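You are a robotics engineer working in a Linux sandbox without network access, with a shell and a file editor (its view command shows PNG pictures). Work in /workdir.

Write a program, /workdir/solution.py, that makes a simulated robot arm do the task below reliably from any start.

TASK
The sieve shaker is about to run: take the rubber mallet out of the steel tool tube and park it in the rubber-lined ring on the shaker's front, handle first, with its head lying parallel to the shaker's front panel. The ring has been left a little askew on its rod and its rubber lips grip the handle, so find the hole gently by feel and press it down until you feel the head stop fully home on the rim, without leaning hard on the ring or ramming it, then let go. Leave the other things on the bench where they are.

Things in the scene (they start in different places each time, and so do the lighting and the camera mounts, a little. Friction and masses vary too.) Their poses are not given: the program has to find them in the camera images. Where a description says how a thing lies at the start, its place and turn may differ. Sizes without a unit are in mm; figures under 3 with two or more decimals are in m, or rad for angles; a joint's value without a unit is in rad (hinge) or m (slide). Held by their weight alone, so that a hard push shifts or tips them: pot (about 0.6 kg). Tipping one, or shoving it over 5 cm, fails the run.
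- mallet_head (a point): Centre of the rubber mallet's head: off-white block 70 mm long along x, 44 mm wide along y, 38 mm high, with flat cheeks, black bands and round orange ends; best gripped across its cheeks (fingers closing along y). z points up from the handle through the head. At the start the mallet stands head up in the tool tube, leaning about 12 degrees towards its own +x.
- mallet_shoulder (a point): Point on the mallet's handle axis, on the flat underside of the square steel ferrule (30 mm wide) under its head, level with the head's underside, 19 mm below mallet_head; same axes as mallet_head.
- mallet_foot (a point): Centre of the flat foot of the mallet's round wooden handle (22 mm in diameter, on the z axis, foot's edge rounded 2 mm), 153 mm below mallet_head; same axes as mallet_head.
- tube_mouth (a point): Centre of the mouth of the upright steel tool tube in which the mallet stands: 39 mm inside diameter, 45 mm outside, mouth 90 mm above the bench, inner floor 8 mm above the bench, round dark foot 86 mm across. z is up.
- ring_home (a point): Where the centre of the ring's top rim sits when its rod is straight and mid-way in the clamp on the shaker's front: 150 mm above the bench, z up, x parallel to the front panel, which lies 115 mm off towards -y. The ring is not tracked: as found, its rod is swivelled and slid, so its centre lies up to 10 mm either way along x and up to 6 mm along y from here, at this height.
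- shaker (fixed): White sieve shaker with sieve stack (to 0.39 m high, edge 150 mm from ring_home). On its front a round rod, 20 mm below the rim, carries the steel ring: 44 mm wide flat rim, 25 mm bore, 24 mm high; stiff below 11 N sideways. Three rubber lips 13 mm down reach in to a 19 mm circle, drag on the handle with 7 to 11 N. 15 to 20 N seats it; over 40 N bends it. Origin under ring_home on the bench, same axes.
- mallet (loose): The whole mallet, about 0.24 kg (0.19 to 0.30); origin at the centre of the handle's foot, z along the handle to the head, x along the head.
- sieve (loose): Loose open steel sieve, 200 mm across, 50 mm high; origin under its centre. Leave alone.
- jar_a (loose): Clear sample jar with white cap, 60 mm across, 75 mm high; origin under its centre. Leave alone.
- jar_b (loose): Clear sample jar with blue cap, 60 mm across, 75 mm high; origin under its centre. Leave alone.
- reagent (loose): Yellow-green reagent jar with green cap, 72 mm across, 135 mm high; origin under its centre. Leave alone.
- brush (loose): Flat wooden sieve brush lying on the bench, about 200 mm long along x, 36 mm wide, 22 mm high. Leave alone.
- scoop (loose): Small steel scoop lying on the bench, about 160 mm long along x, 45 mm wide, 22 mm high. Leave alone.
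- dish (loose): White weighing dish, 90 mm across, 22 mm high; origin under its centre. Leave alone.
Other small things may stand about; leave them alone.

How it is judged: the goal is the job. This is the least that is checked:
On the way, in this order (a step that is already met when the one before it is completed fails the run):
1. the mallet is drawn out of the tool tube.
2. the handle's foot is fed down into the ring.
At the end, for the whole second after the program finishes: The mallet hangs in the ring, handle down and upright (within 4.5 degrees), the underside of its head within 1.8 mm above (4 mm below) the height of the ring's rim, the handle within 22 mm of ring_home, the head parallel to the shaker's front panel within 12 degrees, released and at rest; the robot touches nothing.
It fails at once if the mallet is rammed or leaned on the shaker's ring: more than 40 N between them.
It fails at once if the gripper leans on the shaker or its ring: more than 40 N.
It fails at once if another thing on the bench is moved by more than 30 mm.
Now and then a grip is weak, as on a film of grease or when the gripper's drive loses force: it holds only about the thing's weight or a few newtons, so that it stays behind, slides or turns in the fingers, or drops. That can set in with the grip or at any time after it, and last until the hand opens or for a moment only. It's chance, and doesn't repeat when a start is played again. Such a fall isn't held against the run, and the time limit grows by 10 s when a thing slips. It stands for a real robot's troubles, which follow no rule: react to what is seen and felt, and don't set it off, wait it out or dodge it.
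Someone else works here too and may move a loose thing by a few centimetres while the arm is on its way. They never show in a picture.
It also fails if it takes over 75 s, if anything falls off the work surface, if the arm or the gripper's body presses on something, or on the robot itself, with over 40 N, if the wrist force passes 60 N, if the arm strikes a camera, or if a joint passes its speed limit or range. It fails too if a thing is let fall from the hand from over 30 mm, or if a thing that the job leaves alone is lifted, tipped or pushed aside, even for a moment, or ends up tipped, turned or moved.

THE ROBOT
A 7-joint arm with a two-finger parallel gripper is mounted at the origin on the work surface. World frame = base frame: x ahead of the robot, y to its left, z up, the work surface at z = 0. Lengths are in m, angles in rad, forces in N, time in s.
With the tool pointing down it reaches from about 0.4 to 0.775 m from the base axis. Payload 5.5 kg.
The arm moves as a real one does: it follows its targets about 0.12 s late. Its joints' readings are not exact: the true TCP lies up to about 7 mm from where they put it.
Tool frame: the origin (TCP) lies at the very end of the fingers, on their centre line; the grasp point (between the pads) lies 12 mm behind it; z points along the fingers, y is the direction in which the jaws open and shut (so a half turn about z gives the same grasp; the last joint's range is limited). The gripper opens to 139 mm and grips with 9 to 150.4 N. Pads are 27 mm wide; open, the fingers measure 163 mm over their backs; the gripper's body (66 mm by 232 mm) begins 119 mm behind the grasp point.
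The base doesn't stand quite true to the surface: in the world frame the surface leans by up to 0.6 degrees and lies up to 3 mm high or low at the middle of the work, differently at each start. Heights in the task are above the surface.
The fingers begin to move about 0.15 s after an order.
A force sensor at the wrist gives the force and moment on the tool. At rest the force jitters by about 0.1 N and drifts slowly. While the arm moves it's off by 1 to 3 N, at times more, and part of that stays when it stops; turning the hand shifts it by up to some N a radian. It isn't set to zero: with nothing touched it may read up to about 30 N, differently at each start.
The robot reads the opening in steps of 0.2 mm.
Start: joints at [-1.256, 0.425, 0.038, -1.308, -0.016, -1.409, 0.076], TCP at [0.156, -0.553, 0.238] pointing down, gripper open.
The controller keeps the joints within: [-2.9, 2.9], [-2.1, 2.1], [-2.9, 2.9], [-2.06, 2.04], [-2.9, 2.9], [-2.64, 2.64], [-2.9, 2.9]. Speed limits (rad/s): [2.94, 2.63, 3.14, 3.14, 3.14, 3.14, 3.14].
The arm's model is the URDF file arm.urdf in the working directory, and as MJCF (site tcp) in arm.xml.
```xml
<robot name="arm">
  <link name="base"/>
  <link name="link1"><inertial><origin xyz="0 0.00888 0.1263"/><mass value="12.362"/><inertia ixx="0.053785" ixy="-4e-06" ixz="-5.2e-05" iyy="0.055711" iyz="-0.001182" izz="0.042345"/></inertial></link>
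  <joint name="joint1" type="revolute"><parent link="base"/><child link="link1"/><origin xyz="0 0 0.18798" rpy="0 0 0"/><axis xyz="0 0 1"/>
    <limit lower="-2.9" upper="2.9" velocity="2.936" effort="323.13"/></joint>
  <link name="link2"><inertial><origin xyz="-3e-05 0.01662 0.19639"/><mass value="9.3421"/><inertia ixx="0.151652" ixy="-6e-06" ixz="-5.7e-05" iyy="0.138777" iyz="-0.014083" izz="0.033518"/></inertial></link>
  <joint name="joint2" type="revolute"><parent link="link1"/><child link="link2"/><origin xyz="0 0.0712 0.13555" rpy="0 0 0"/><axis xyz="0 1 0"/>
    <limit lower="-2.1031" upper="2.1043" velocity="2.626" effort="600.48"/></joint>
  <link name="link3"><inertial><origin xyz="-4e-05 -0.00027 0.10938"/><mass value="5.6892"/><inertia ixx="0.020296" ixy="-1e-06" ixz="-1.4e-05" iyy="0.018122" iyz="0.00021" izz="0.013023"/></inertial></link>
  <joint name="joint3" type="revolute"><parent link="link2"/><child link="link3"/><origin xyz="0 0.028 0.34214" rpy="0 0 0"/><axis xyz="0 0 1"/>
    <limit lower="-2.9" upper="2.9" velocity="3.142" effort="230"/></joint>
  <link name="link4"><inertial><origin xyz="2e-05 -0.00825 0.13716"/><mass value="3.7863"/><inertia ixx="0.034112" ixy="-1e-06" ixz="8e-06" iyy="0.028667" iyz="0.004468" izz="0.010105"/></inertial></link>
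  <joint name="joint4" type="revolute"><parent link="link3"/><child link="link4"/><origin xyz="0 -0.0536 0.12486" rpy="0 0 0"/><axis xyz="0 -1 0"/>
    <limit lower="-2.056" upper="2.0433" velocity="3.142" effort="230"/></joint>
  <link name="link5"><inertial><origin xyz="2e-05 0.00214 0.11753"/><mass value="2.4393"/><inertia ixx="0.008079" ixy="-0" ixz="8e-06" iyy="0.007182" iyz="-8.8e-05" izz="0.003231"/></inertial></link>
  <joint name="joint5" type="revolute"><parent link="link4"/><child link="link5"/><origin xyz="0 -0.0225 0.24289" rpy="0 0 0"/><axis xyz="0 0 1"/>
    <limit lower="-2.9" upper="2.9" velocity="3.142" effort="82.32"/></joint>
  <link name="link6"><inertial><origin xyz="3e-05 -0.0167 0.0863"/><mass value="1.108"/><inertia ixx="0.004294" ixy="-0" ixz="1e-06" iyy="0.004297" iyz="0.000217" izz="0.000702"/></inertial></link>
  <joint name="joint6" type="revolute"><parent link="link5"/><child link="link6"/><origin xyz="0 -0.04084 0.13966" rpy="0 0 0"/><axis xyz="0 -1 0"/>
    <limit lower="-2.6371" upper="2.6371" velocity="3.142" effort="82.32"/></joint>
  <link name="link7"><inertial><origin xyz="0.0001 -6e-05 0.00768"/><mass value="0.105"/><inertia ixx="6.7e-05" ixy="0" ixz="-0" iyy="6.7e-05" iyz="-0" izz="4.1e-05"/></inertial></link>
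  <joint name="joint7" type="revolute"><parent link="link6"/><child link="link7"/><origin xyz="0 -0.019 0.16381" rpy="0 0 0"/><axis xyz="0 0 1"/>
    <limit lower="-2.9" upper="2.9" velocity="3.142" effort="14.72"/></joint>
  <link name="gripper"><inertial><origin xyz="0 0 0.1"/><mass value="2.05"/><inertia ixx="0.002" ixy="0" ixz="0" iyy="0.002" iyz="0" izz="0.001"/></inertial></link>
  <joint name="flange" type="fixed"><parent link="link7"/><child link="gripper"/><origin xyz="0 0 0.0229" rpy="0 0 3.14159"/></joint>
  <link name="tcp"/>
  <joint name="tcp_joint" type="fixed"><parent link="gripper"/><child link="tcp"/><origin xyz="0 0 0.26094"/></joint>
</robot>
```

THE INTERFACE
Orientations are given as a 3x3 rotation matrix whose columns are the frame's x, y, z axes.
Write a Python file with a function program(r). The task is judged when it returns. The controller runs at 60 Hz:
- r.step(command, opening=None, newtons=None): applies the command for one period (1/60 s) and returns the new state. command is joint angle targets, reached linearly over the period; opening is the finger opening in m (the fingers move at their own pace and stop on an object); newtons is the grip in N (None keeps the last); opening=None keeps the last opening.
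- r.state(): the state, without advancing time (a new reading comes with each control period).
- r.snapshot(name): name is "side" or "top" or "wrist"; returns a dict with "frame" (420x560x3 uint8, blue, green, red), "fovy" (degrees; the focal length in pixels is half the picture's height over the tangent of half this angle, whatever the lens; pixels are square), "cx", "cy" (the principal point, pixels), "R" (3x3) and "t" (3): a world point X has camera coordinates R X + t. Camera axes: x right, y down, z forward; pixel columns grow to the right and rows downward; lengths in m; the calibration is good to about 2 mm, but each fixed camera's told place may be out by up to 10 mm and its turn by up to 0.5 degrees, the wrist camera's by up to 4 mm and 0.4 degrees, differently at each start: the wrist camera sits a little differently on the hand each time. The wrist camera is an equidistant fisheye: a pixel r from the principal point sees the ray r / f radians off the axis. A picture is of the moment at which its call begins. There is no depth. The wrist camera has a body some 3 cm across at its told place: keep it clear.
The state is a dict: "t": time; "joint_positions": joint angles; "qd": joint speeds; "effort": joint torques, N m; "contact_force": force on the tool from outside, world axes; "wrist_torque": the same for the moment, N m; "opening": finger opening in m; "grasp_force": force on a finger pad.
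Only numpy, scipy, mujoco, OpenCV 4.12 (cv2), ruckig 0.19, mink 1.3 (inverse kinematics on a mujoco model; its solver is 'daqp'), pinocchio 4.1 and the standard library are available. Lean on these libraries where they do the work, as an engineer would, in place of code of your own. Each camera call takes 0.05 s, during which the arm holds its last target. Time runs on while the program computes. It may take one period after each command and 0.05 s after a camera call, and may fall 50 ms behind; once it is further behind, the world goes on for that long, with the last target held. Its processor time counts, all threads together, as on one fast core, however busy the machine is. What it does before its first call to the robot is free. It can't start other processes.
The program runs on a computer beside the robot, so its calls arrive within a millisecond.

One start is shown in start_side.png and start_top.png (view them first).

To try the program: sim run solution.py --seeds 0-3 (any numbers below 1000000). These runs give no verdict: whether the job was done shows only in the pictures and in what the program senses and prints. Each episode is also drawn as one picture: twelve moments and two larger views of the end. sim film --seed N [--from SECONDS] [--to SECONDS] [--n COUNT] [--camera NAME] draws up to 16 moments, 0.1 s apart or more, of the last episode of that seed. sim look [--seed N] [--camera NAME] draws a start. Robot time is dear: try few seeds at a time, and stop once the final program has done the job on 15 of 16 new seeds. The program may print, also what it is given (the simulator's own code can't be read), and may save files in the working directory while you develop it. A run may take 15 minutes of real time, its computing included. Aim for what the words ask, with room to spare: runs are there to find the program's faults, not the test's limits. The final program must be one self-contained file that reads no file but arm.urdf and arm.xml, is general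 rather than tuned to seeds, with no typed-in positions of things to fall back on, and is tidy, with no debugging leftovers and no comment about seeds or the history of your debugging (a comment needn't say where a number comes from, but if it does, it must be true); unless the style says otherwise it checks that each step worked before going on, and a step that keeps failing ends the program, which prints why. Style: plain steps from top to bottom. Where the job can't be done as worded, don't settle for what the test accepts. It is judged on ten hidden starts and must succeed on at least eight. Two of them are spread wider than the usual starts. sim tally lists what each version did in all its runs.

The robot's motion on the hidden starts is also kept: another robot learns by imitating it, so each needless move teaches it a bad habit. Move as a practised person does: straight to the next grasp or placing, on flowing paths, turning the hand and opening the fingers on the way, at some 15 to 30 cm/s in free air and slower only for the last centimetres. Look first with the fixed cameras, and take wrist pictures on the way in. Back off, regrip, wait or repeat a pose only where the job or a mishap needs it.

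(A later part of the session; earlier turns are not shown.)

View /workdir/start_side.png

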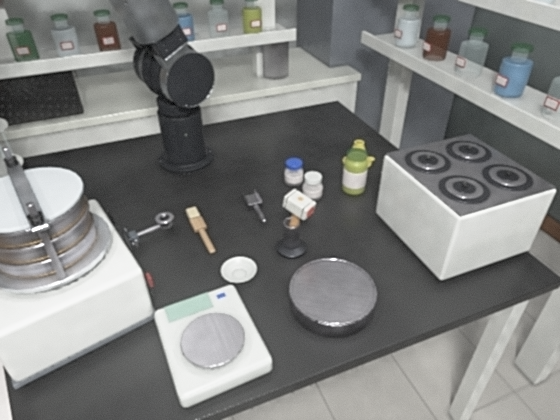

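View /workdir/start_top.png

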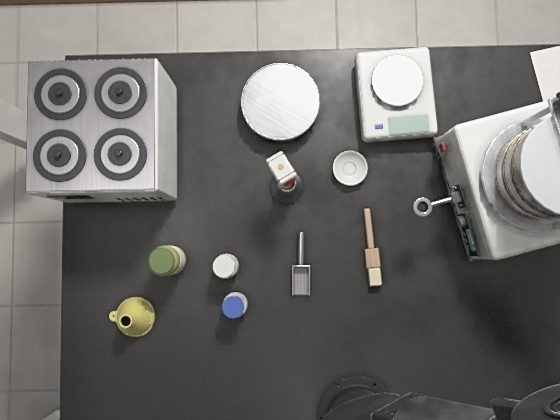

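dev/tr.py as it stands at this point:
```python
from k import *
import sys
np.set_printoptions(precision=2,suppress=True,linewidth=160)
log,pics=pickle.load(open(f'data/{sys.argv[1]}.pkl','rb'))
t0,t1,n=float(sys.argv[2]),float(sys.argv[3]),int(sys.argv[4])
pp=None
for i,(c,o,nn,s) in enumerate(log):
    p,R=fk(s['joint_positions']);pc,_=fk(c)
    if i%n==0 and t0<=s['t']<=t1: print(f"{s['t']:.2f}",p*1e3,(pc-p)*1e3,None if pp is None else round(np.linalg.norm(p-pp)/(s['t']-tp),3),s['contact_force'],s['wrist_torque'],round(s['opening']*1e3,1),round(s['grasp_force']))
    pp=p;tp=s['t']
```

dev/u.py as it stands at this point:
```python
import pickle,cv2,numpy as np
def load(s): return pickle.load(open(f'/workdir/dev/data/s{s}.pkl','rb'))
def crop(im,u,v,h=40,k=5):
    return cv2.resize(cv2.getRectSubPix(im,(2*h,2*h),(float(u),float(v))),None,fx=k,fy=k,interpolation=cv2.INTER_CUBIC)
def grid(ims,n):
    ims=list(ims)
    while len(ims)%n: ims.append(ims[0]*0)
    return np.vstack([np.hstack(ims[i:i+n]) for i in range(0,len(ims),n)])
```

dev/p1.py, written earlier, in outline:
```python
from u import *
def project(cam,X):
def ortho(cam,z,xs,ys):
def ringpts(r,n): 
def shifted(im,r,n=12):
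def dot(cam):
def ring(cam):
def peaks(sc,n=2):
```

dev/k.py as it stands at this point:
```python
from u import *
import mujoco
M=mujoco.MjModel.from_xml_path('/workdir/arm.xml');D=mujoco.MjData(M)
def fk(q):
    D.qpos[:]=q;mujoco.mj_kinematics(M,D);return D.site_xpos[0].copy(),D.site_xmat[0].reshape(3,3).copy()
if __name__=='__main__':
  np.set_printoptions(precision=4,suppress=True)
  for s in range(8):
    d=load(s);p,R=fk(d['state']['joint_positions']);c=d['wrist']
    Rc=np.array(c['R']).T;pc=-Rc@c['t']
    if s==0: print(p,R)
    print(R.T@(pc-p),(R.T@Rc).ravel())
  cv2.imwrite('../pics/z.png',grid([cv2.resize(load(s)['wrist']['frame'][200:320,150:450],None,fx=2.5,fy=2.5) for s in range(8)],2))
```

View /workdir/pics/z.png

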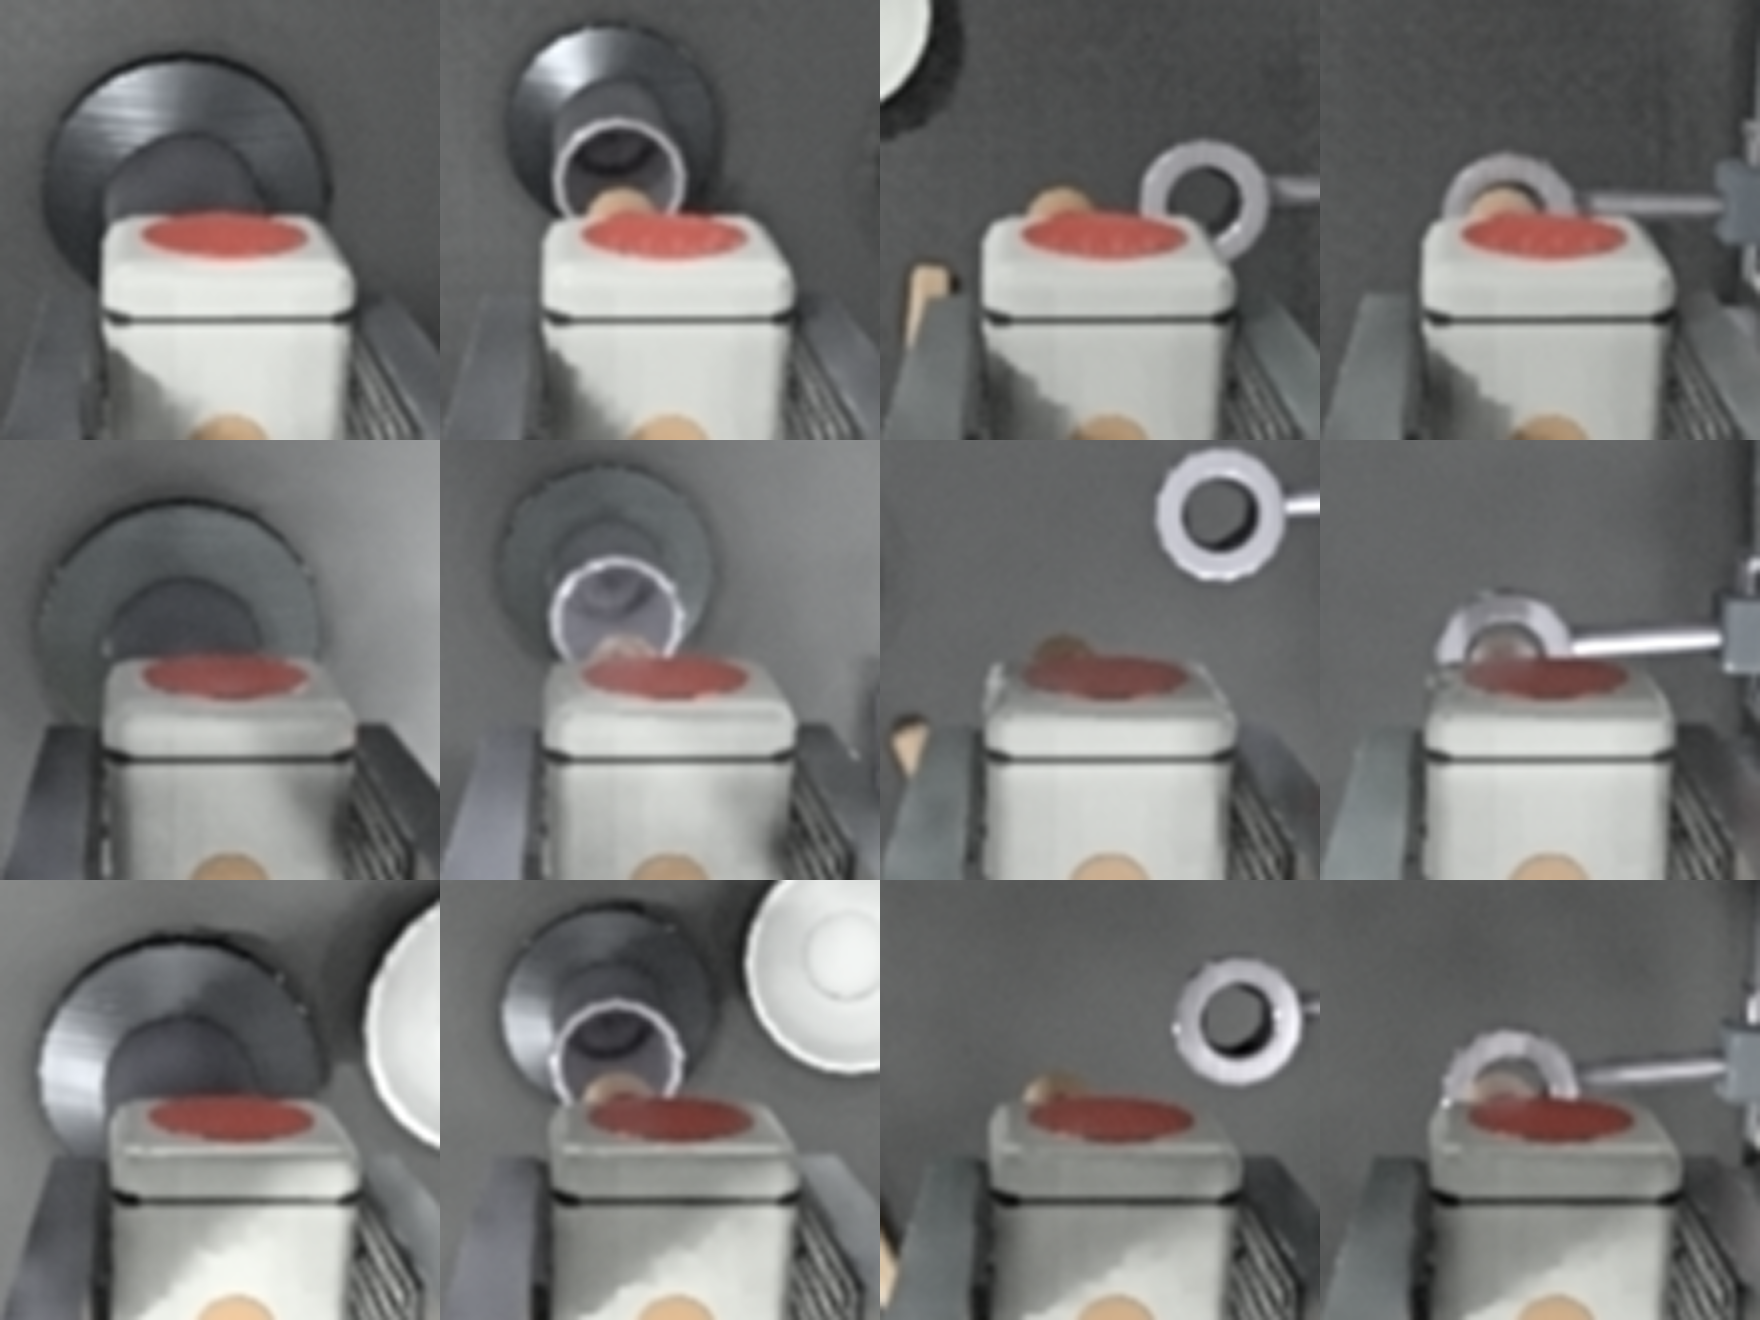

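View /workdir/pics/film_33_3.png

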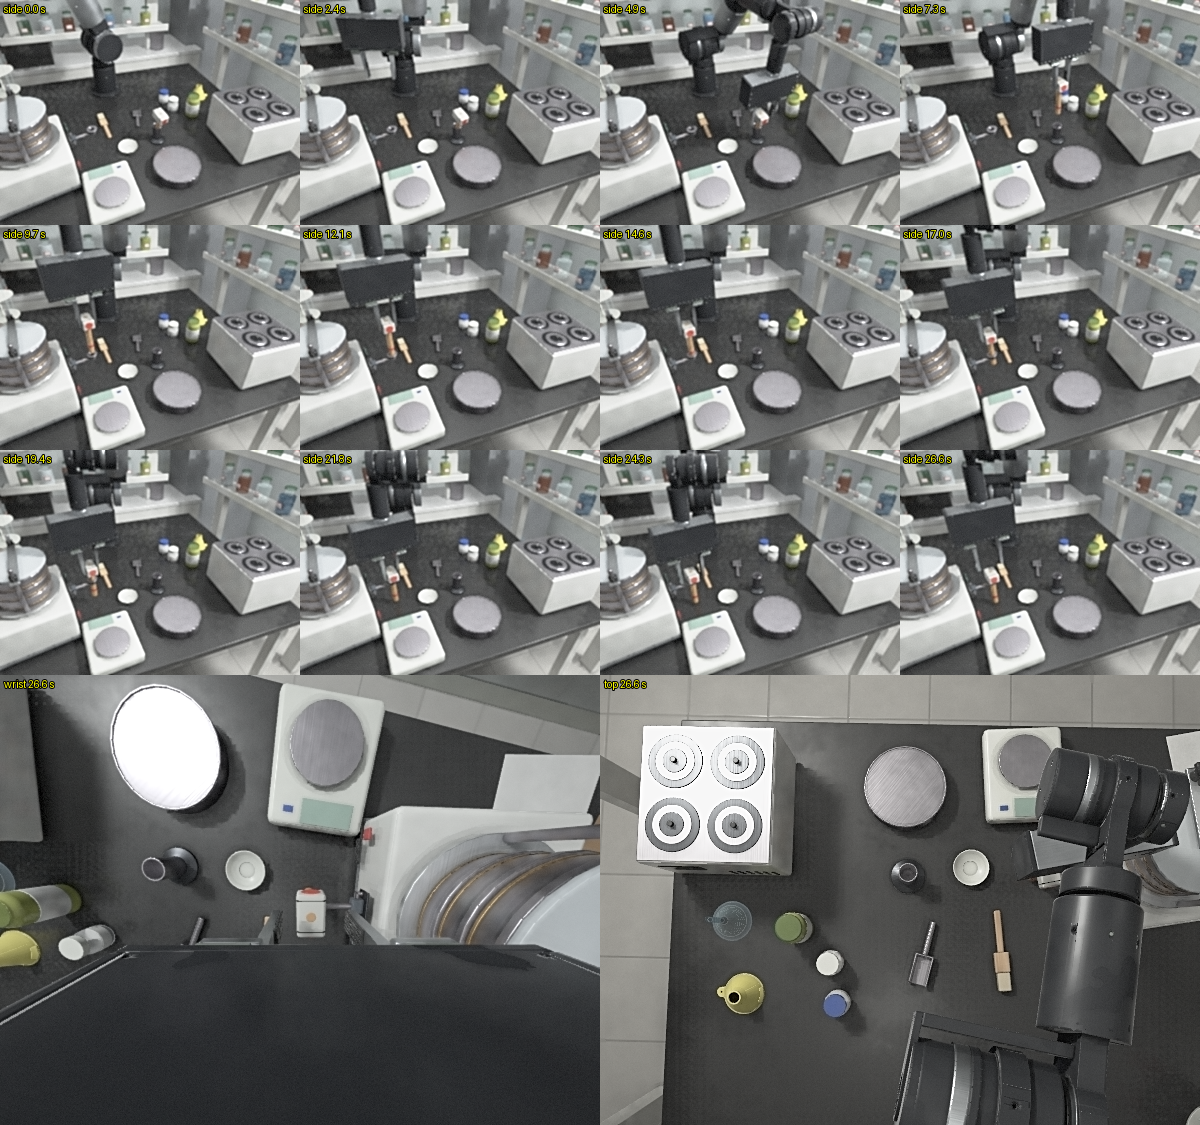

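```bash
cd /workdir/dev; python3 tr.py b4 9.5 15.5 8;python3 tr.py b4 22.7 24.3 3; python3 tr.py b3 11.8 13.2 3; python3 - <<'E'
from u import *
import p1
ims=[]
for s in (5,3):
    log,pics=pickle.load(open(f'data/b{s}.pkl','rb'))
    w=[p['frame'] for n,s,p in pics if n=='wrist'];S=[p for n,s,p in pics if n=='side']
    print([round(s['t'],1) for n,s,p in pics if n=='wrist'])
    ims+=[crop(w[i],298,205,40,6) for i in (7,10,11,12)]
    c=p1.project(S[0],np.array([[.532,-.184,.16],[.563,-.144,.16]][s==3]))
    ims+=[crop(p['frame'],*c,24,10) for p in S]+[crop(w[-1],298,225,40,6)]
cv2.imwrite('../pics/z.png',grid(ims,4))
E
```

View /workdir/pics/z.png

```text
9.62 [ 592.12 -184.98  306.68] [ 1.38 -0.37  1.32] 0.029 [-0.61 -1.99 -4.68] [-0.03 -0.12  0.01] 43.2 100
9.76 [ 593.15 -184.99  306.92] [ 0.35 -0.36  1.08] 0.008 [-1.61 -2.27 -3.97] [-0.04 -0.03  0.02] 43.2 100
9.89 [ 593.36 -185.04  307.78] [ 0.14 -0.31  0.22] 0.006 [-1.9  -2.31 -3.7 ] [-0.05 -0.01  0.02] 43.2 100
10.18 [ 593.67 -185.    308.1 ] [-0.17 -0.35 -0.5 ] 0.002 [-1.61 -2.34 -3.78] [-0.05 -0.    0.02] 43.2 100
10.31 [ 594.25 -185.05  307.96] [-0.75 -0.3  -1.43] 0.006 [-1.33 -2.22 -3.74] [-0.05 -0.02  0.01] 43.2 100
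10.44 [ 593.98 -185.07  306.59] [-0.48 -0.28 -1.12] 0.012 [-1.8  -1.99 -3.94] [-0.04  0.01  0.01] 43.2 100
10.57 [ 593.71 -185.23  305.4 ] [-0.21 -0.13 -1.  ] 0.008 [-1.74 -2.07 -3.84] [-0.04 -0.    0.02] 43.2 100
10.71 [ 593.61 -185.32  304.33] [-0.11 -0.04 -1.  ] 0.009 [-1.55 -2.11 -3.88] [-0.04 -0.    0.01] 43.2 100
10.84 [ 593.55 -185.34  303.2 ] [-0.05 -0.01 -0.93] 0.008 [-1.61 -2.33 -3.91] [-0.04 -0.01  0.01] 43.2 100
10.97 [ 593.53 -185.34  302.09] [-0.03 -0.01 -0.89] 0.008 [-1.53 -1.95 -3.97] [-0.04  0.    0.01] 43.2 100
11.11 [ 593.52 -185.33  301.01] [-0.02 -0.02 -0.88] 0.008 [-1.68 -2.14 -4.  ] [-0.05 -0.    0.02] 43.2 100
11.29 [ 593.47 -185.32  299.9 ] [ 0.03 -0.03 -0.57] 0.003 [-1.78 -1.81 -3.73] [-0.04  0.    0.02] 43.2 100
11.43 [ 593.55 -185.35  299.14] [-0.06 -0.   -0.88] 0.008 [-1.7  -2.   -3.79] [-0.04 -0.01  0.02] 43.2 100
11.56 [ 593.5  -185.33  298.06] [-0.   -0.02 -0.86] 0.008 [-1.85 -2.   -3.85] [-0.05 -0.    0.02] 43.2 100
11.69 [ 593.5  -185.33  296.99] [-0.   -0.02 -0.86] 0.008 [-1.68 -1.98 -3.98] [-0.04 -0.    0.01] 43.2 100
11.82 [ 593.51 -185.33  295.94] [-0.01 -0.02 -0.87] 0.008 [-1.67 -2.03 -3.8 ] [-0.04 -0.02  0.01] 43.2 100
11.96 [ 593.5  -185.33  294.86] [-0.   -0.02 -0.86] 0.009 [-1.6  -2.08 -3.47] [-0.03 -0.01  0.02] 43.2 100
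12.09 [ 593.51 -185.33  293.8 ] [-0.01 -0.02 -0.87] 0.008 [-1.54 -1.96 -3.63] [-0.04 -0.01  0.01] 43.2 100
12.22 [ 593.51 -185.33  292.73] [-0.01 -0.02 -0.87] 0.008 [-1.66 -2.11 -4.09] [-0.03 -0.01  0.01] 43.2 100
12.41 [ 593.51 -185.33  291.77] [-0.01 -0.02 -0.7 ] 0.004 [-1.55 -2.15 -3.45] [-0.04 -0.    0.01] 43.2 100
12.54 [ 593.53 -185.34  290.88] [-0.03 -0.01 -0.88] 0.008 [-1.52 -2.37 -3.89] [-0.04 -0.    0.02] 43.2 100
12.68 [ 593.5  -185.33  289.79] [-0.   -0.02 -0.86] 0.008 [-1.37 -1.78 -3.85] [-0.04 -0.01  0.01] 43.2 100
12.81 [ 593.51 -185.33  288.73] [-0.01 -0.02 -0.86] 0.008 [-1.48 -2.16 -3.63] [-0.04 -0.    0.01] 43.2 100
12.94 [ 593.5  -185.33  287.67] [-0.01 -0.02 -0.87] 0.008 [-1.88 -2.28 -3.97] [-0.04 -0.    0.01] 43.2 100
13.07 [ 593.51 -185.33  286.6 ] [-0.01 -0.02 -0.87] 0.008 [-1.52 -1.99 -3.99] [-0.04 -0.    0.01] 43.2 100
13.21 [ 593.51 -185.33  285.53] [-0.01 -0.02 -0.86] 0.008 [-1.36 -1.82 -3.91] [-0.04  0.    0.01] 43.2 100
13.39 [ 593.5  -185.33  284.14] [ 0.   -0.02 -0.28] 0.007 [-1.67 -1.65 -3.45] [ 0.   -0.01  0.01] 43.2 100
13.53 [ 593.56 -185.34  283.67] [-0.07 -0.01 -0.87] 0.005 [-1.65 -2.01 -2.45] [-0.    0.02  0.02] 43.2 100
13.66 [ 593.57 -185.35  282.72] [-0.07 -0.   -0.99] 0.008 [-1.83 -2.08 -1.34] [-0.    0.04  0.02] 43.2 100
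13.79 [ 593.57 -185.37  281.7 ] [-0.07  0.02 -1.03] 0.008 [-1.86 -2.81 -0.79] [-0.3   0.13  0.03] 43.2 100
13.93 [ 593.53 -185.39  280.64] [-0.04  0.03 -1.04] 0.008 [-2.04 -2.84  0.79] [-0.37  0.22  0.01] 43.2 100
14.06 [ 593.59 -185.39  279.63] [-0.09  0.04 -1.09] 0.008 [-2.2  -2.43  2.37] [-0.23  0.23  0.02] 43.2 100
14.19 [ 593.63 -185.4   278.61] [-0.13  0.05 -1.15] 0.007 [-1.77 -2.39  4.31] [-0.17  0.23  0.02] 43.2 100
14.32 [ 593.67 -185.4   277.62] [-0.17  0.05 -1.22] 0.008 [-2.08 -2.23  5.06] [-0.01  0.25  0.01] 43.2 100
14.51 [ 593.69 -185.41  276.49] [-0.19  0.06 -0.89] 0.003 [-1.82 -2.01  7.38] [0.15 0.24 0.01] 43.2 100
14.64 [ 593.76 -185.42  275.95] [-0.26  0.07 -1.41] 0.007 [-2.08 -1.82  4.63] [0.03 0.29 0.01] 43.2 100
14.78 [ 593.4  -185.33  274.46] [ 0.1  -0.02 -1.  ] 0.008 [-1.73 -3.04 -1.87] [-0.35  0.08  0.02] 43.2 100
14.91 [ 593.51 -185.36  273.56] [-0.01  0.01 -1.16] 0.007 [-1.76 -2.69 -0.44] [-0.27  0.15  0.02] 43.2 100
15.04 [ 593.58 -185.38  272.61] [-0.08  0.03 -1.27] 0.007 [-1.85 -2.68  1.74] [-0.21  0.19  0.02] 43.2 100
15.18 [ 593.63 -185.39  271.62] [-0.13  0.04 -1.35] 0.007 [-1.85 -2.43  3.5 ] [-0.15  0.21  0.01] 43.2 100
15.31 [ 593.67 -185.41  270.63] [-0.17  0.05 -1.43] 0.007 [-1.62 -2.39  4.74] [-0.14  0.23  0.02] 43.2 100
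15.44 [ 593.66 -185.41  269.6 ] [-0.17  0.06 -1.47] 0.008 [-2.08 -2.35  4.96] [-0.18  0.26  0.02] 43.2 100
22.71 [ 593.93 -185.47  161.74] [-0.44  0.12 -2.15] 0.008 [-1.9  -2.47  4.87] [-0.09  0.24  0.02] 43.2 100
22.76 [ 593.93 -185.47  161.33] [-0.43  0.12 -2.14] 0.008 [-2.58 -2.22  4.83] [-0.08  0.23  0.01] 43.2 100
22.81 [ 593.94 -185.48  160.94] [-0.44  0.12 -2.14] 0.008 [-2.54 -2.25  4.76] [-0.08  0.22  0.02] 43.2 100
22.86 [ 593.93 -185.47  160.53] [-0.43  0.12 -2.13] 0.008 [-2.2  -2.27  4.86] [-0.07  0.22  0.01] 43.2 100
22.91 [ 593.94 -185.47  160.14] [-0.44  0.12 -2.14] 0.008 [-1.9  -2.34  4.93] [-0.07  0.22  0.02] 43.2 100
22.96 [ 593.95 -185.48  159.74] [-0.45  0.13 -2.15] 0.008 [-1.77 -2.33  4.61] [-0.07  0.24  0.02] 43.2 100
23.01 [ 593.94 -185.48  159.34] [-0.45  0.13 -2.14] 0.008 [-2.11 -2.12  4.94] [-0.07  0.23  0.01] 43.2 100
23.06 [ 593.96 -185.46  158.97] [-0.46  0.11 -2.17] 0.007 [-2.13 -1.32  6.67] [0.08 0.27 0.  ] 43.2 100
23.16 [ 594.01 -185.43  158.46] [-0.51  0.08 -1.8 ] 0.003 [-2.21  1.03  9.98] [ 0.69  0.31 -0.03] 43.2 100
23.21 [ 594.04 -185.41  158.38] [-0.54  0.06 -2.11] 0.002 [-2.38  1.08 10.66] [ 0.67  0.39 -0.05] 43.2 100
23.26 [ 594.08 -185.4   158.27] [-0.58  0.05 -2.35] 0.003 [-2.56  1.13 11.7 ] [ 0.76  0.47 -0.07] 43.2 100
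23.31 [ 594.11 -185.38  158.07] [-0.61  0.03 -2.4 ] 0.004 [-2.47  1.98 12.62] [ 0.85  0.51 -0.06] 43.2 100
23.36 [ 594.13 -185.33  157.84] [-0.63 -0.02 -2.3 ] 0.005 [-2.64  2.43 14.24] [ 0.96  0.55 -0.07] 43.2 100
23.41 [ 594.16 -185.31  157.67] [-0.66 -0.04 -2.13] 0.003 [-2.74  2.57 15.14] [ 1.03  0.58 -0.08] 43.2 100
23.46 [ 594.18 -185.3   157.57] [-0.68 -0.05 -2.03] 0.001 [-2.92  2.59 15.78] [ 1.08  0.61 -0.09] 43.2 100
23.51 [ 594.18 -185.3   157.54] [-0.69 -0.05 -2.  ] 0.001 [-2.8   2.9  15.81] [ 1.1   0.64 -0.09] 43.2 100
23.56 [ 594.18 -185.3   157.54] [-0.68 -0.05 -2.  ] 0.001 [-2.93  3.05 15.91] [ 1.09  0.65 -0.09] 43.2 100
23.61 [ 594.19 -185.3   157.54] [-0.69 -0.05 -2.  ] 0.001 [-2.94  2.85 15.99] [ 1.09  0.66 -0.09] 43.2 100
23.66 [ 594.19 -185.3   157.53] [-0.69 -0.05 -2.  ] 0.001 [-3.    2.87 15.94] [ 1.09  0.66 -0.1 ] 43.2 100
23.71 [ 594.19 -185.3   157.53] [-0.69 -0.05 -1.99] 0.001 [-3.05  2.79 16.  ] [ 1.1   0.67 -0.09] 43.2 100
23.76 [ 594.19 -185.3   157.54] [-0.69 -0.05 -2.  ] 0.0 [-2.95  2.88 16.08] [ 1.1   0.66 -0.09] 43.2 100
23.81 [ 594.19 -185.29  157.54] [-0.69 -0.06 -2.  ] 0.0 [-3.08  2.88 15.95] [ 1.09  0.66 -0.08] 43.2 100
23.86 [ 594.19 -185.29  157.53] [-0.69 -0.06 -1.99] 0.0 [-2.95  2.88 16.05] [ 1.1   0.66 -0.09] 43.2 100
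23.91 [ 594.19 -185.3   157.54] [-0.69 -0.05 -2.  ] 0.001 [-2.88  2.89 16.1 ] [ 1.1   0.67 -0.09] 43.2 100
23.96 [ 594.19 -185.29  157.53] [-0.69 -0.06 -1.99] 0.001 [-2.97  2.77 16.05] [ 1.1   0.66 -0.08] 43.2 100
24.01 [ 594.19 -185.3   157.53] [-0.69 -0.05 -1.99] 0.0 [-2.94  3.02 16.  ] [ 1.09  0.67 -0.09] 43.2 100
24.06 [ 594.19 -185.35  157.15] [-0.69 -0.   -1.62] 0.008 [-1.31 -2.13 -0.28] [-0.05  0.01  0.01] 49.7 0
24.11 [ 593.87 -185.27  156.63] [-0.37 -0.08 -1.09] 0.011 [-1.61 -2.17 -1.23] [-0.06  0.05  0.02] 61.4 0
24.16 [ 593.65 -185.22  156.22] [-0.15 -0.13 -0.68] 0.008 [-1.41 -2.42 -1.39] [-0.06  0.04  0.01] 72.9 0
24.21 [ 593.56 -185.19  155.92] [-0.06 -0.16 -0.38] 0.005 [-1.77 -2.38 -1.46] [-0.05  0.03  0.02] 77.5 0
24.26 [ 593.51 -185.18  155.71] [-0.01 -0.18 -0.17] 0.003 [-1.79 -2.12 -1.66] [-0.05  0.02  0.01] 79.1 0
11.81 [ 570.8  -141.97  293.51] [-0.01 -0.03 -0.84] 0.007 [-0.37  0.13 -2.73] [ 0.02 -0.04 -0.  ] 43.2 100
11.86 [ 570.8  -141.96  293.12] [-0.01 -0.05 -0.85] 0.008 [ 0.06  0.07 -2.1 ] [ 0.11 -0.05 -0.  ] 43.2 100
11.91 [ 570.81 -141.95  292.77] [-0.02 -0.05 -0.91] 0.006 [ 0.12  0.3  -1.1 ] [ 0.24 -0.02  0.  ] 43.2 100
12.01 [ 570.8  -141.94  292.26] [-0.01 -0.06 -0.53] 0.003 [-0.1   0.68  0.02] [ 0.41  0.03 -0.  ] 43.2 100
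12.06 [ 570.81 -141.95  292.16] [-0.03 -0.05 -0.82] 0.002 [-0.29  0.91  0.81] [ 0.46  0.05 -0.  ] 43.2 100
12.11 [ 570.85 -141.95  291.98] [-0.06 -0.06 -1.04] 0.004 [-0.29  1.2   1.45] [ 0.56  0.09 -0.01] 43.2 100
12.16 [ 570.86 -141.95  291.66] [-0.07 -0.06 -1.13] 0.007 [-0.4   1.29  1.71] [ 0.66  0.12 -0.01] 43.2 100
12.21 [ 570.86 -141.94  291.3 ] [-0.07 -0.07 -1.16] 0.008 [-0.64  1.81  3.04] [ 0.78  0.13 -0.01] 43.2 100
12.26 [ 570.86 -141.93  290.92] [-0.07 -0.08 -1.19] 0.008 [-0.3   2.06  4.1 ] [ 0.91  0.16 -0.  ] 43.2 100
12.31 [ 570.86 -141.92  290.55] [-0.07 -0.08 -1.21] 0.008 [-0.47  2.3   4.82] [1.04 0.19 0.  ] 43.2 100
12.36 [ 570.87 -141.92  290.18] [-0.08 -0.09 -1.24] 0.007 [-0.27  2.57  5.67] [ 1.19  0.22 -0.  ] 43.2 100
12.41 [ 570.88 -141.91  289.8 ] [-0.09 -0.09 -1.27] 0.008 [-0.44  2.61  6.65] [ 1.32  0.25 -0.  ] 43.2 100
12.46 [ 570.88 -141.92  289.44] [-0.09 -0.09 -1.3 ] 0.007 [-0.71  2.95  7.48] [ 1.45  0.27 -0.01] 43.2 100
12.51 [ 570.89 -141.9   289.08] [-0.1  -0.1  -1.35] 0.008 [-1.08  3.61  8.5 ] [ 1.59  0.32 -0.  ] 43.2 100
12.56 [ 570.9  -141.96  288.73] [-0.11 -0.05 -1.4 ] 0.008 [-0.79  2.07  8.75] [ 1.07  0.36 -0.02] 43.2 100
12.61 [ 570.84 -142.34  288.25] [-0.05  0.34 -1.31] 0.02 [-1.02 -4.93 -4.1 ] [-1.86  0.42  0.05] 43.2 100
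12.66 [ 570.51 -142.49  287.6 ] [ 0.27  0.49 -1.06] 0.014 [-1.03 -1.62 -1.73] [-0.63  0.35  0.02] 43.2 100
12.71 [ 570.45 -142.52  287.13] [ 0.34  0.51 -1.  ] 0.009 [-0.89 -1.3  -3.21] [-0.62  0.35  0.02] 43.2 100
12.76 [ 570.46 -142.5   286.76] [ 0.33  0.5  -1.03] 0.007 [-1.28 -1.26 -2.06] [-0.5   0.39  0.02] 43.2 100
12.81 [ 570.5  -142.53  286.45] [ 0.29  0.52 -1.12] 0.006 [-1.12 -1.15 -1.24] [-0.48  0.42  0.01] 43.2 100
12.86 [ 570.57 -142.55  286.12] [ 0.21  0.54 -1.19] 0.007 [-1.2  -1.32 -1.47] [-0.51  0.43  0.01] 43.2 100
12.91 [ 570.61 -142.55  285.76] [ 0.18  0.54 -1.22] 0.008 [-0.97 -1.1  -1.27] [-0.53  0.45  0.01] 43.2 100
12.96 [ 570.64 -142.51  285.39] [ 0.15  0.51 -1.26] 0.008 [-1.03 -1.57 -0.92] [-0.65  0.46  0.01] 43.2 100
13.01 [ 570.67 -142.49  285.02] [ 0.12  0.48 -1.15] 0.008 [-1.17 -1.74 -0.88] [-0.72  0.49  0.02] 43.2 100
13.11 [ 570.67 -142.43  284.43] [ 0.12  0.42 -0.83] 0.003 [-1.31 -2.3  -1.05] [-0.84  0.49  0.02] 43.2 100
13.16 [ 570.7  -142.42  284.3 ] [ 0.08  0.41 -1.1 ] 0.003 [-1.49 -2.11 -0.8 ] [-0.86  0.52  0.02] 43.2 100
[3.5, 4.4, 4.9, 6.0, 7.1, 8.3, 8.6, 9.6, 9.7, 10.8, 11.9, 13.0, 14.0]
[3.6, 4.5, 5.0, 6.1, 7.2, 8.4, 8.6, 9.6, 9.8, 10.8, 11.9, 13.0, 14.1, 15.2, 16.3, 17.3, 18.4, 19.5, 20.6, 21.7, 22.8, 25.2]
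```

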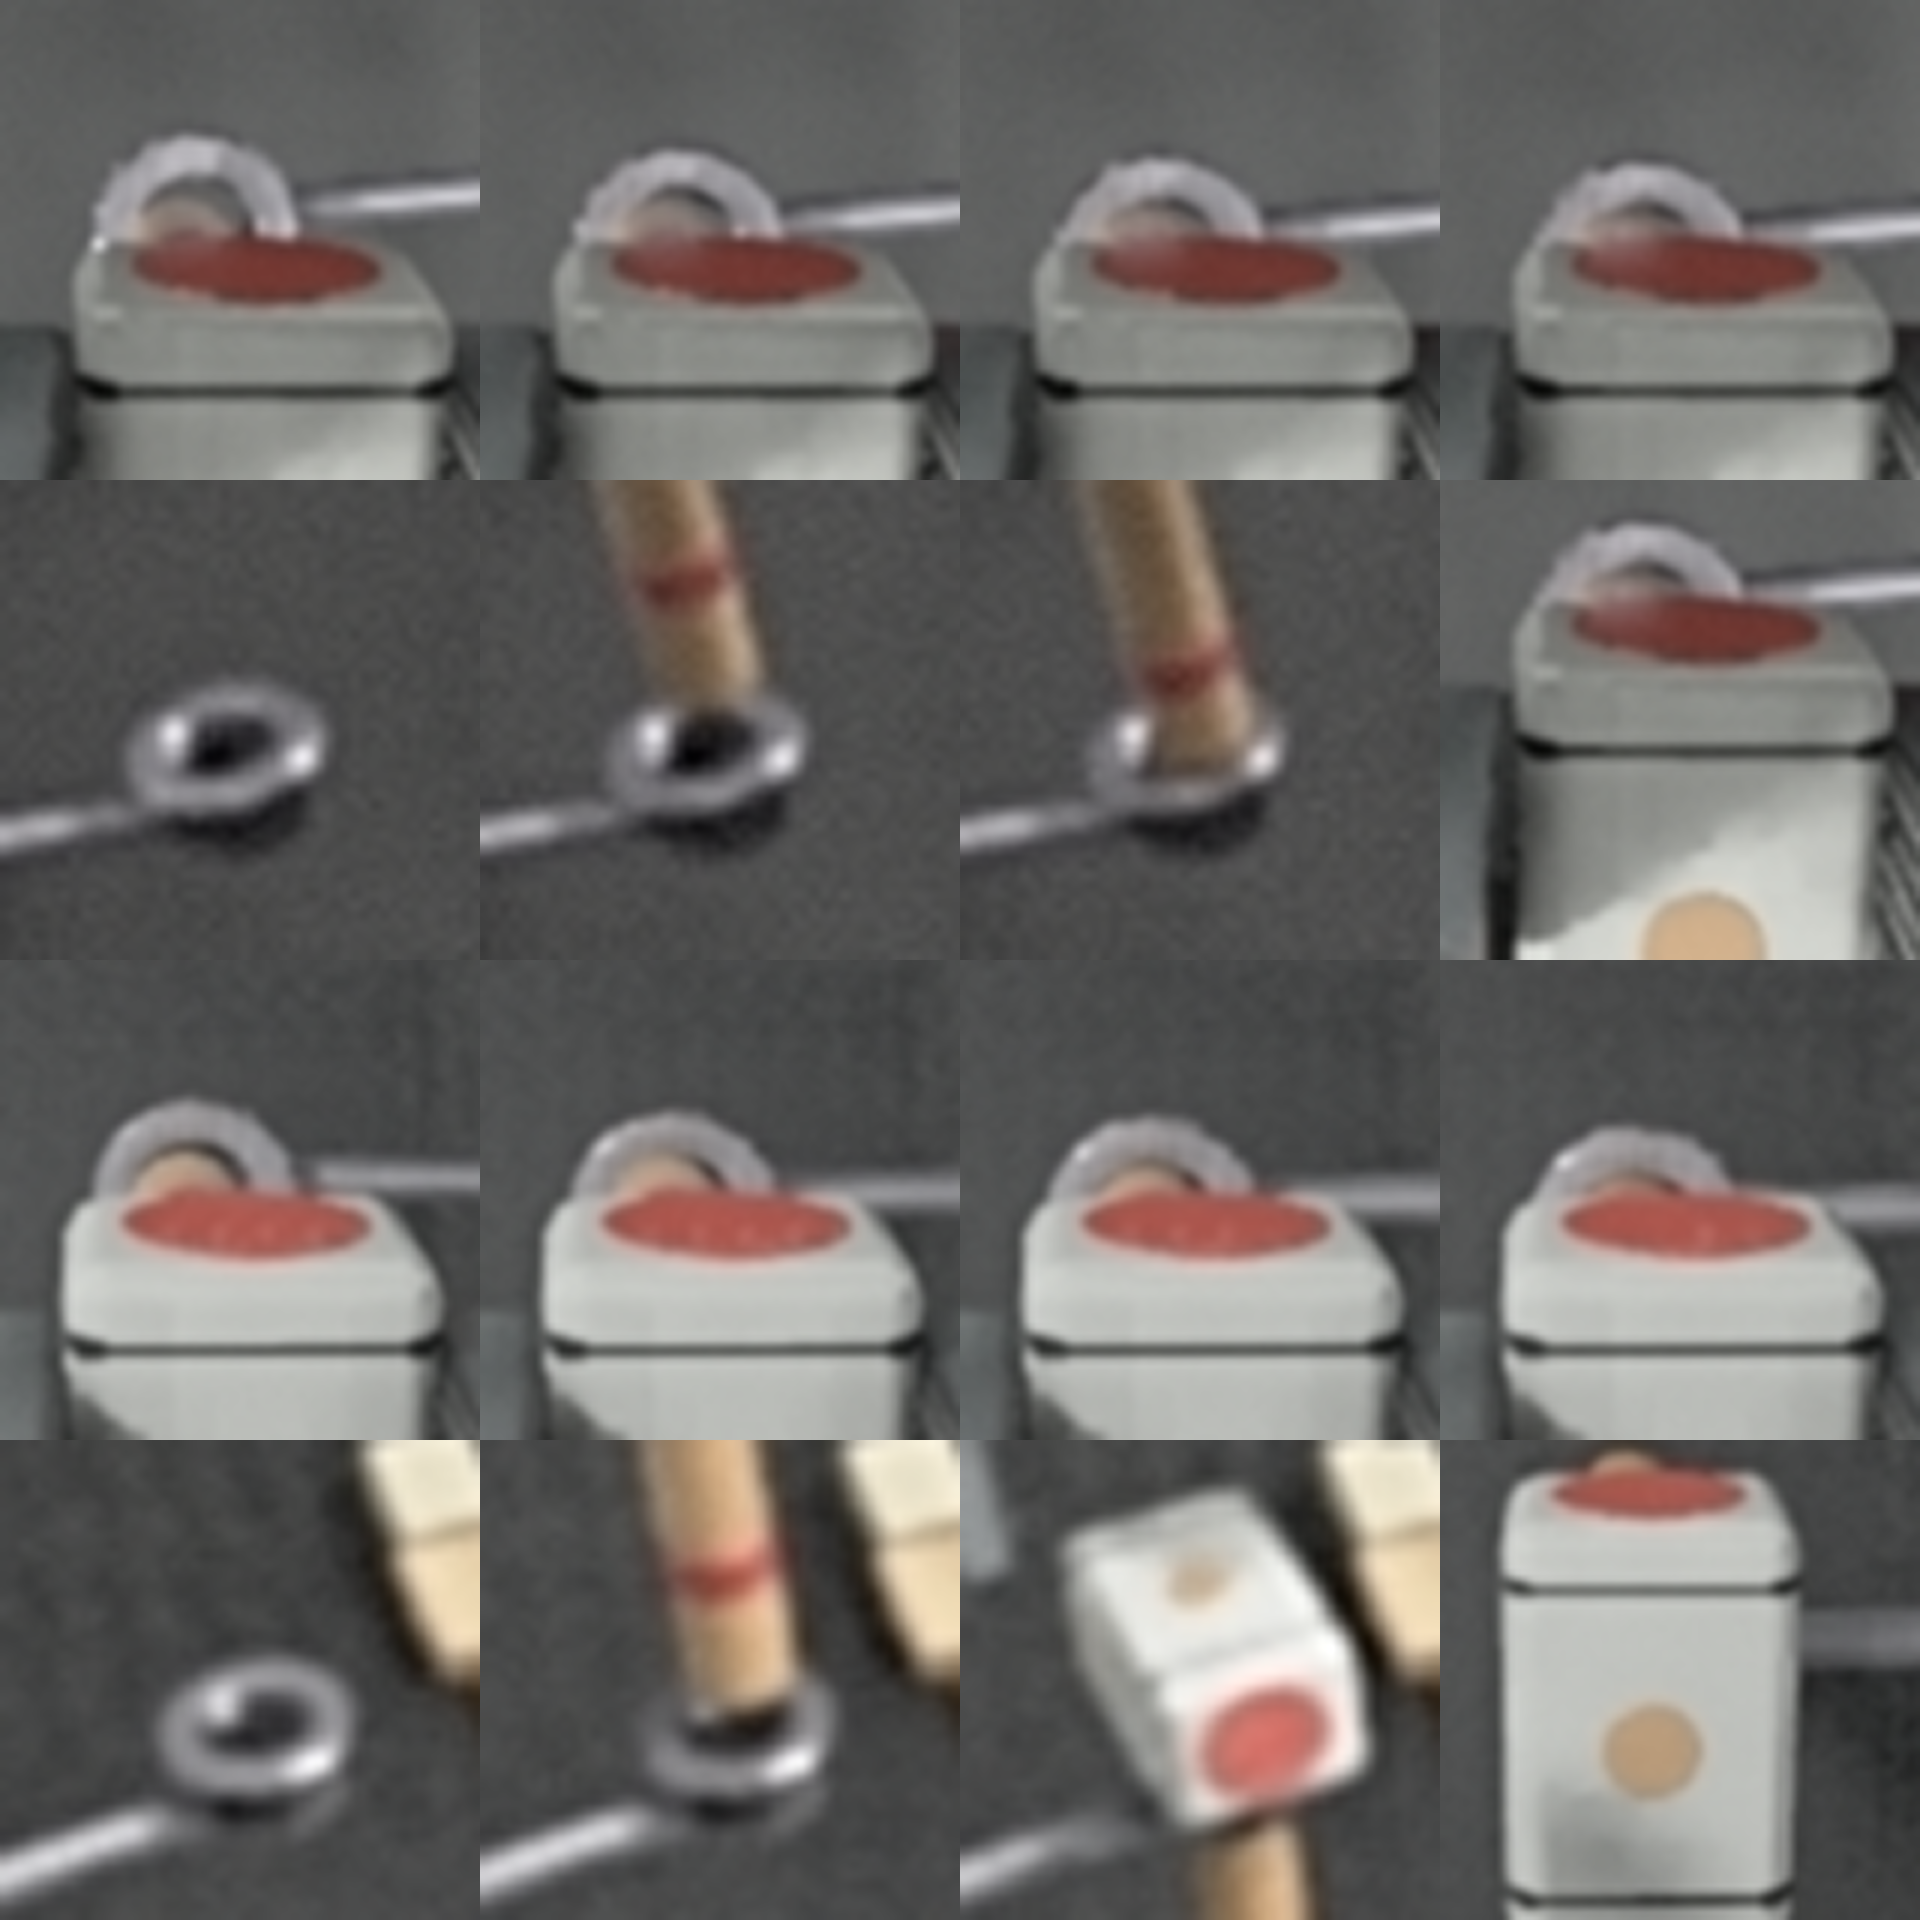

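```bash
cd /workdir/dev; python3 - <<'E'
from k import *
np.set_printoptions(precision=1,suppress=True,linewidth=160)
for s,t0,t1 in ((3,11.8,13.2),(5,12.3,13.8),(4,13.4,15.6)):
    log,pics=pickle.load(open(f'data/b{s}.pkl','rb'))
    T=np.array([l[3]['t'] for l in log]);W=np.array([np.r_[l[3]['contact_force'],l[3]['wrist_torque']] for l in log])
    w0=W[(T>t0-.9)&(T<t0-.6)].mean(0);print(s,W[(T>t0-.9)&(T<t0)].std(0)*100)
    for t in np.arange(t0,t1,.1):
        i=np.searchsorted(T,t);w=W[i-6:i].mean(0)-w0
        p,R=fk(log[i][3]['joint_positions']);r=R@[-.008,0,.143+.26094]
        m=w[3:]-np.cross(r,w[:3]);print(round(t,1),w[:3],np.array([-m[1],m[0]])/max(w[2],1)*1e3)
E
```

```text
3 [11.7 14.3 14.4  0.4  0.5  0.4]
11.8 [-0.   0.1 -0. ] [ 14.5 -35.2]
11.9 [0.  0.2 0.3] [ -5.3 -15.5]
12.0 [0.1 0.4 1.2] [-52.   22.7]
12.1 [-0.2  0.9  2.9] [ 2.  26.6]
12.2 [-0.3  1.4  4.3] [-1.7 17.2]
12.3 [-0.5  2.   6.1] [ 5.5 10.6]
12.4 [-0.5  2.5  7.9] [ 0.5 15.4]
12.5 [-0.6  2.9  9.8] [-1.4 22.9]
12.6 [-0.9  1.9  9.6] [ 4.7 10.6]
12.7 [-1.1 -2.3 -0.5] [-40.7  53.8]
12.8 [-1.  -1.3  0.3] [-21.9 -32.1]
12.9 [-1.1 -1.3  1.1] [-18.   -0.6]
13.0 [-1.  -1.5  1.3] [-80.5 -50.6]
13.1 [-1.2 -1.8  1.4] [-32.9 -19.9]
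5 [21.2 17.8 17.3  0.5  0.6  0.5]
12.3 [ 0.2 -0.   0.1] [-70.1  13.9]
12.4 [-0.1  0.1  0.4] [65.8 15.1]
12.5 [0.1 0.6 1.8] [-11.   39.2]
12.6 [0.1 1.1 3.4] [ 5.8 44.8]
12.7 [0.2 1.8 5.3] [ 3.2 39.9]
12.8 [0.3 2.7 7.2] [ 3.8 25.9]
12.9 [0.4 3.3 8.9] [-0.  20.7]
13.0 [ 0.1  3.1 10.3] [ 8.2 24.2]
13.1 [ 0.2  3.5 11.5] [ 4.2 21.1]
13.2 [ 0.1  3.9 12.7] [ 5.5 18.4]
13.3 [ 0.   3.8 13.7] [ 5.  18.6]
13.4 [ 0.2  4.  15.4] [-0.  16.8]
13.5 [ 0.2  4.3 16.8] [ 0.5 19.7]
13.6 [ 0.1  4.5 17.7] [ 1.8 20. ]
13.7 [ 0.1  4.5 17.9] [ 1.6 20.5]
4 [15.6 17.  17.   0.8  0.4  0.4]
13.4 [-0.2  0.2  0.2] [ 67.7 -82.1]
13.5 [0.  0.1 0.9] [ -7.3 -15.9]
13.6 [-0.1  0.1  1.3] [12.2  5.1]
13.7 [-0.2  0.2  2.2] [ 25.  -20.1]
13.8 [-0.3 -0.3  3. ] [17.7  7.7]
13.9 [-0.3 -0.9  3.6] [-11.3  22.7]
14.0 [-0.5 -0.7  4.9] [ 3.2 -0.6]
14.1 [-0.4 -0.4  6.3] [-5.1 -8.1]
14.2 [-0.2 -0.4  7.5] [-12.2  -2.5]
14.3 [-0.4 -0.5  8.5] [0.3 9.2]
14.4 [-0.5 -0.1  9.3] [3.2 8.1]
14.5 [-0.5  0.  10.2] [ 1.  10.6]
14.6 [-0.4  0.2 11.3] [-1.   8.3]
14.7 [-0.5 -0.2  6.7] [-2.8  0.6]
14.8 [-0.4 -0.8  1.3] [49.9 -1.9]
14.9 [-0.2 -0.7  3. ] [-7.6  8.7]
15.0 [-0.4 -0.6  4.2] [3.7 3.8]
15.1 [-0.4 -0.7  5.6] [ 2.4 16.8]
15.2 [-0.3 -0.5  6.9] [-3.7  7.4]
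15.3 [-0.3 -0.6  8.4] [-4.8 14.8]
15.4 [-0.3 -0.6  8.5] [-10.9  14.4]
15.5 [-0.5 -0.4  8.8] [1.9 1.4]
```

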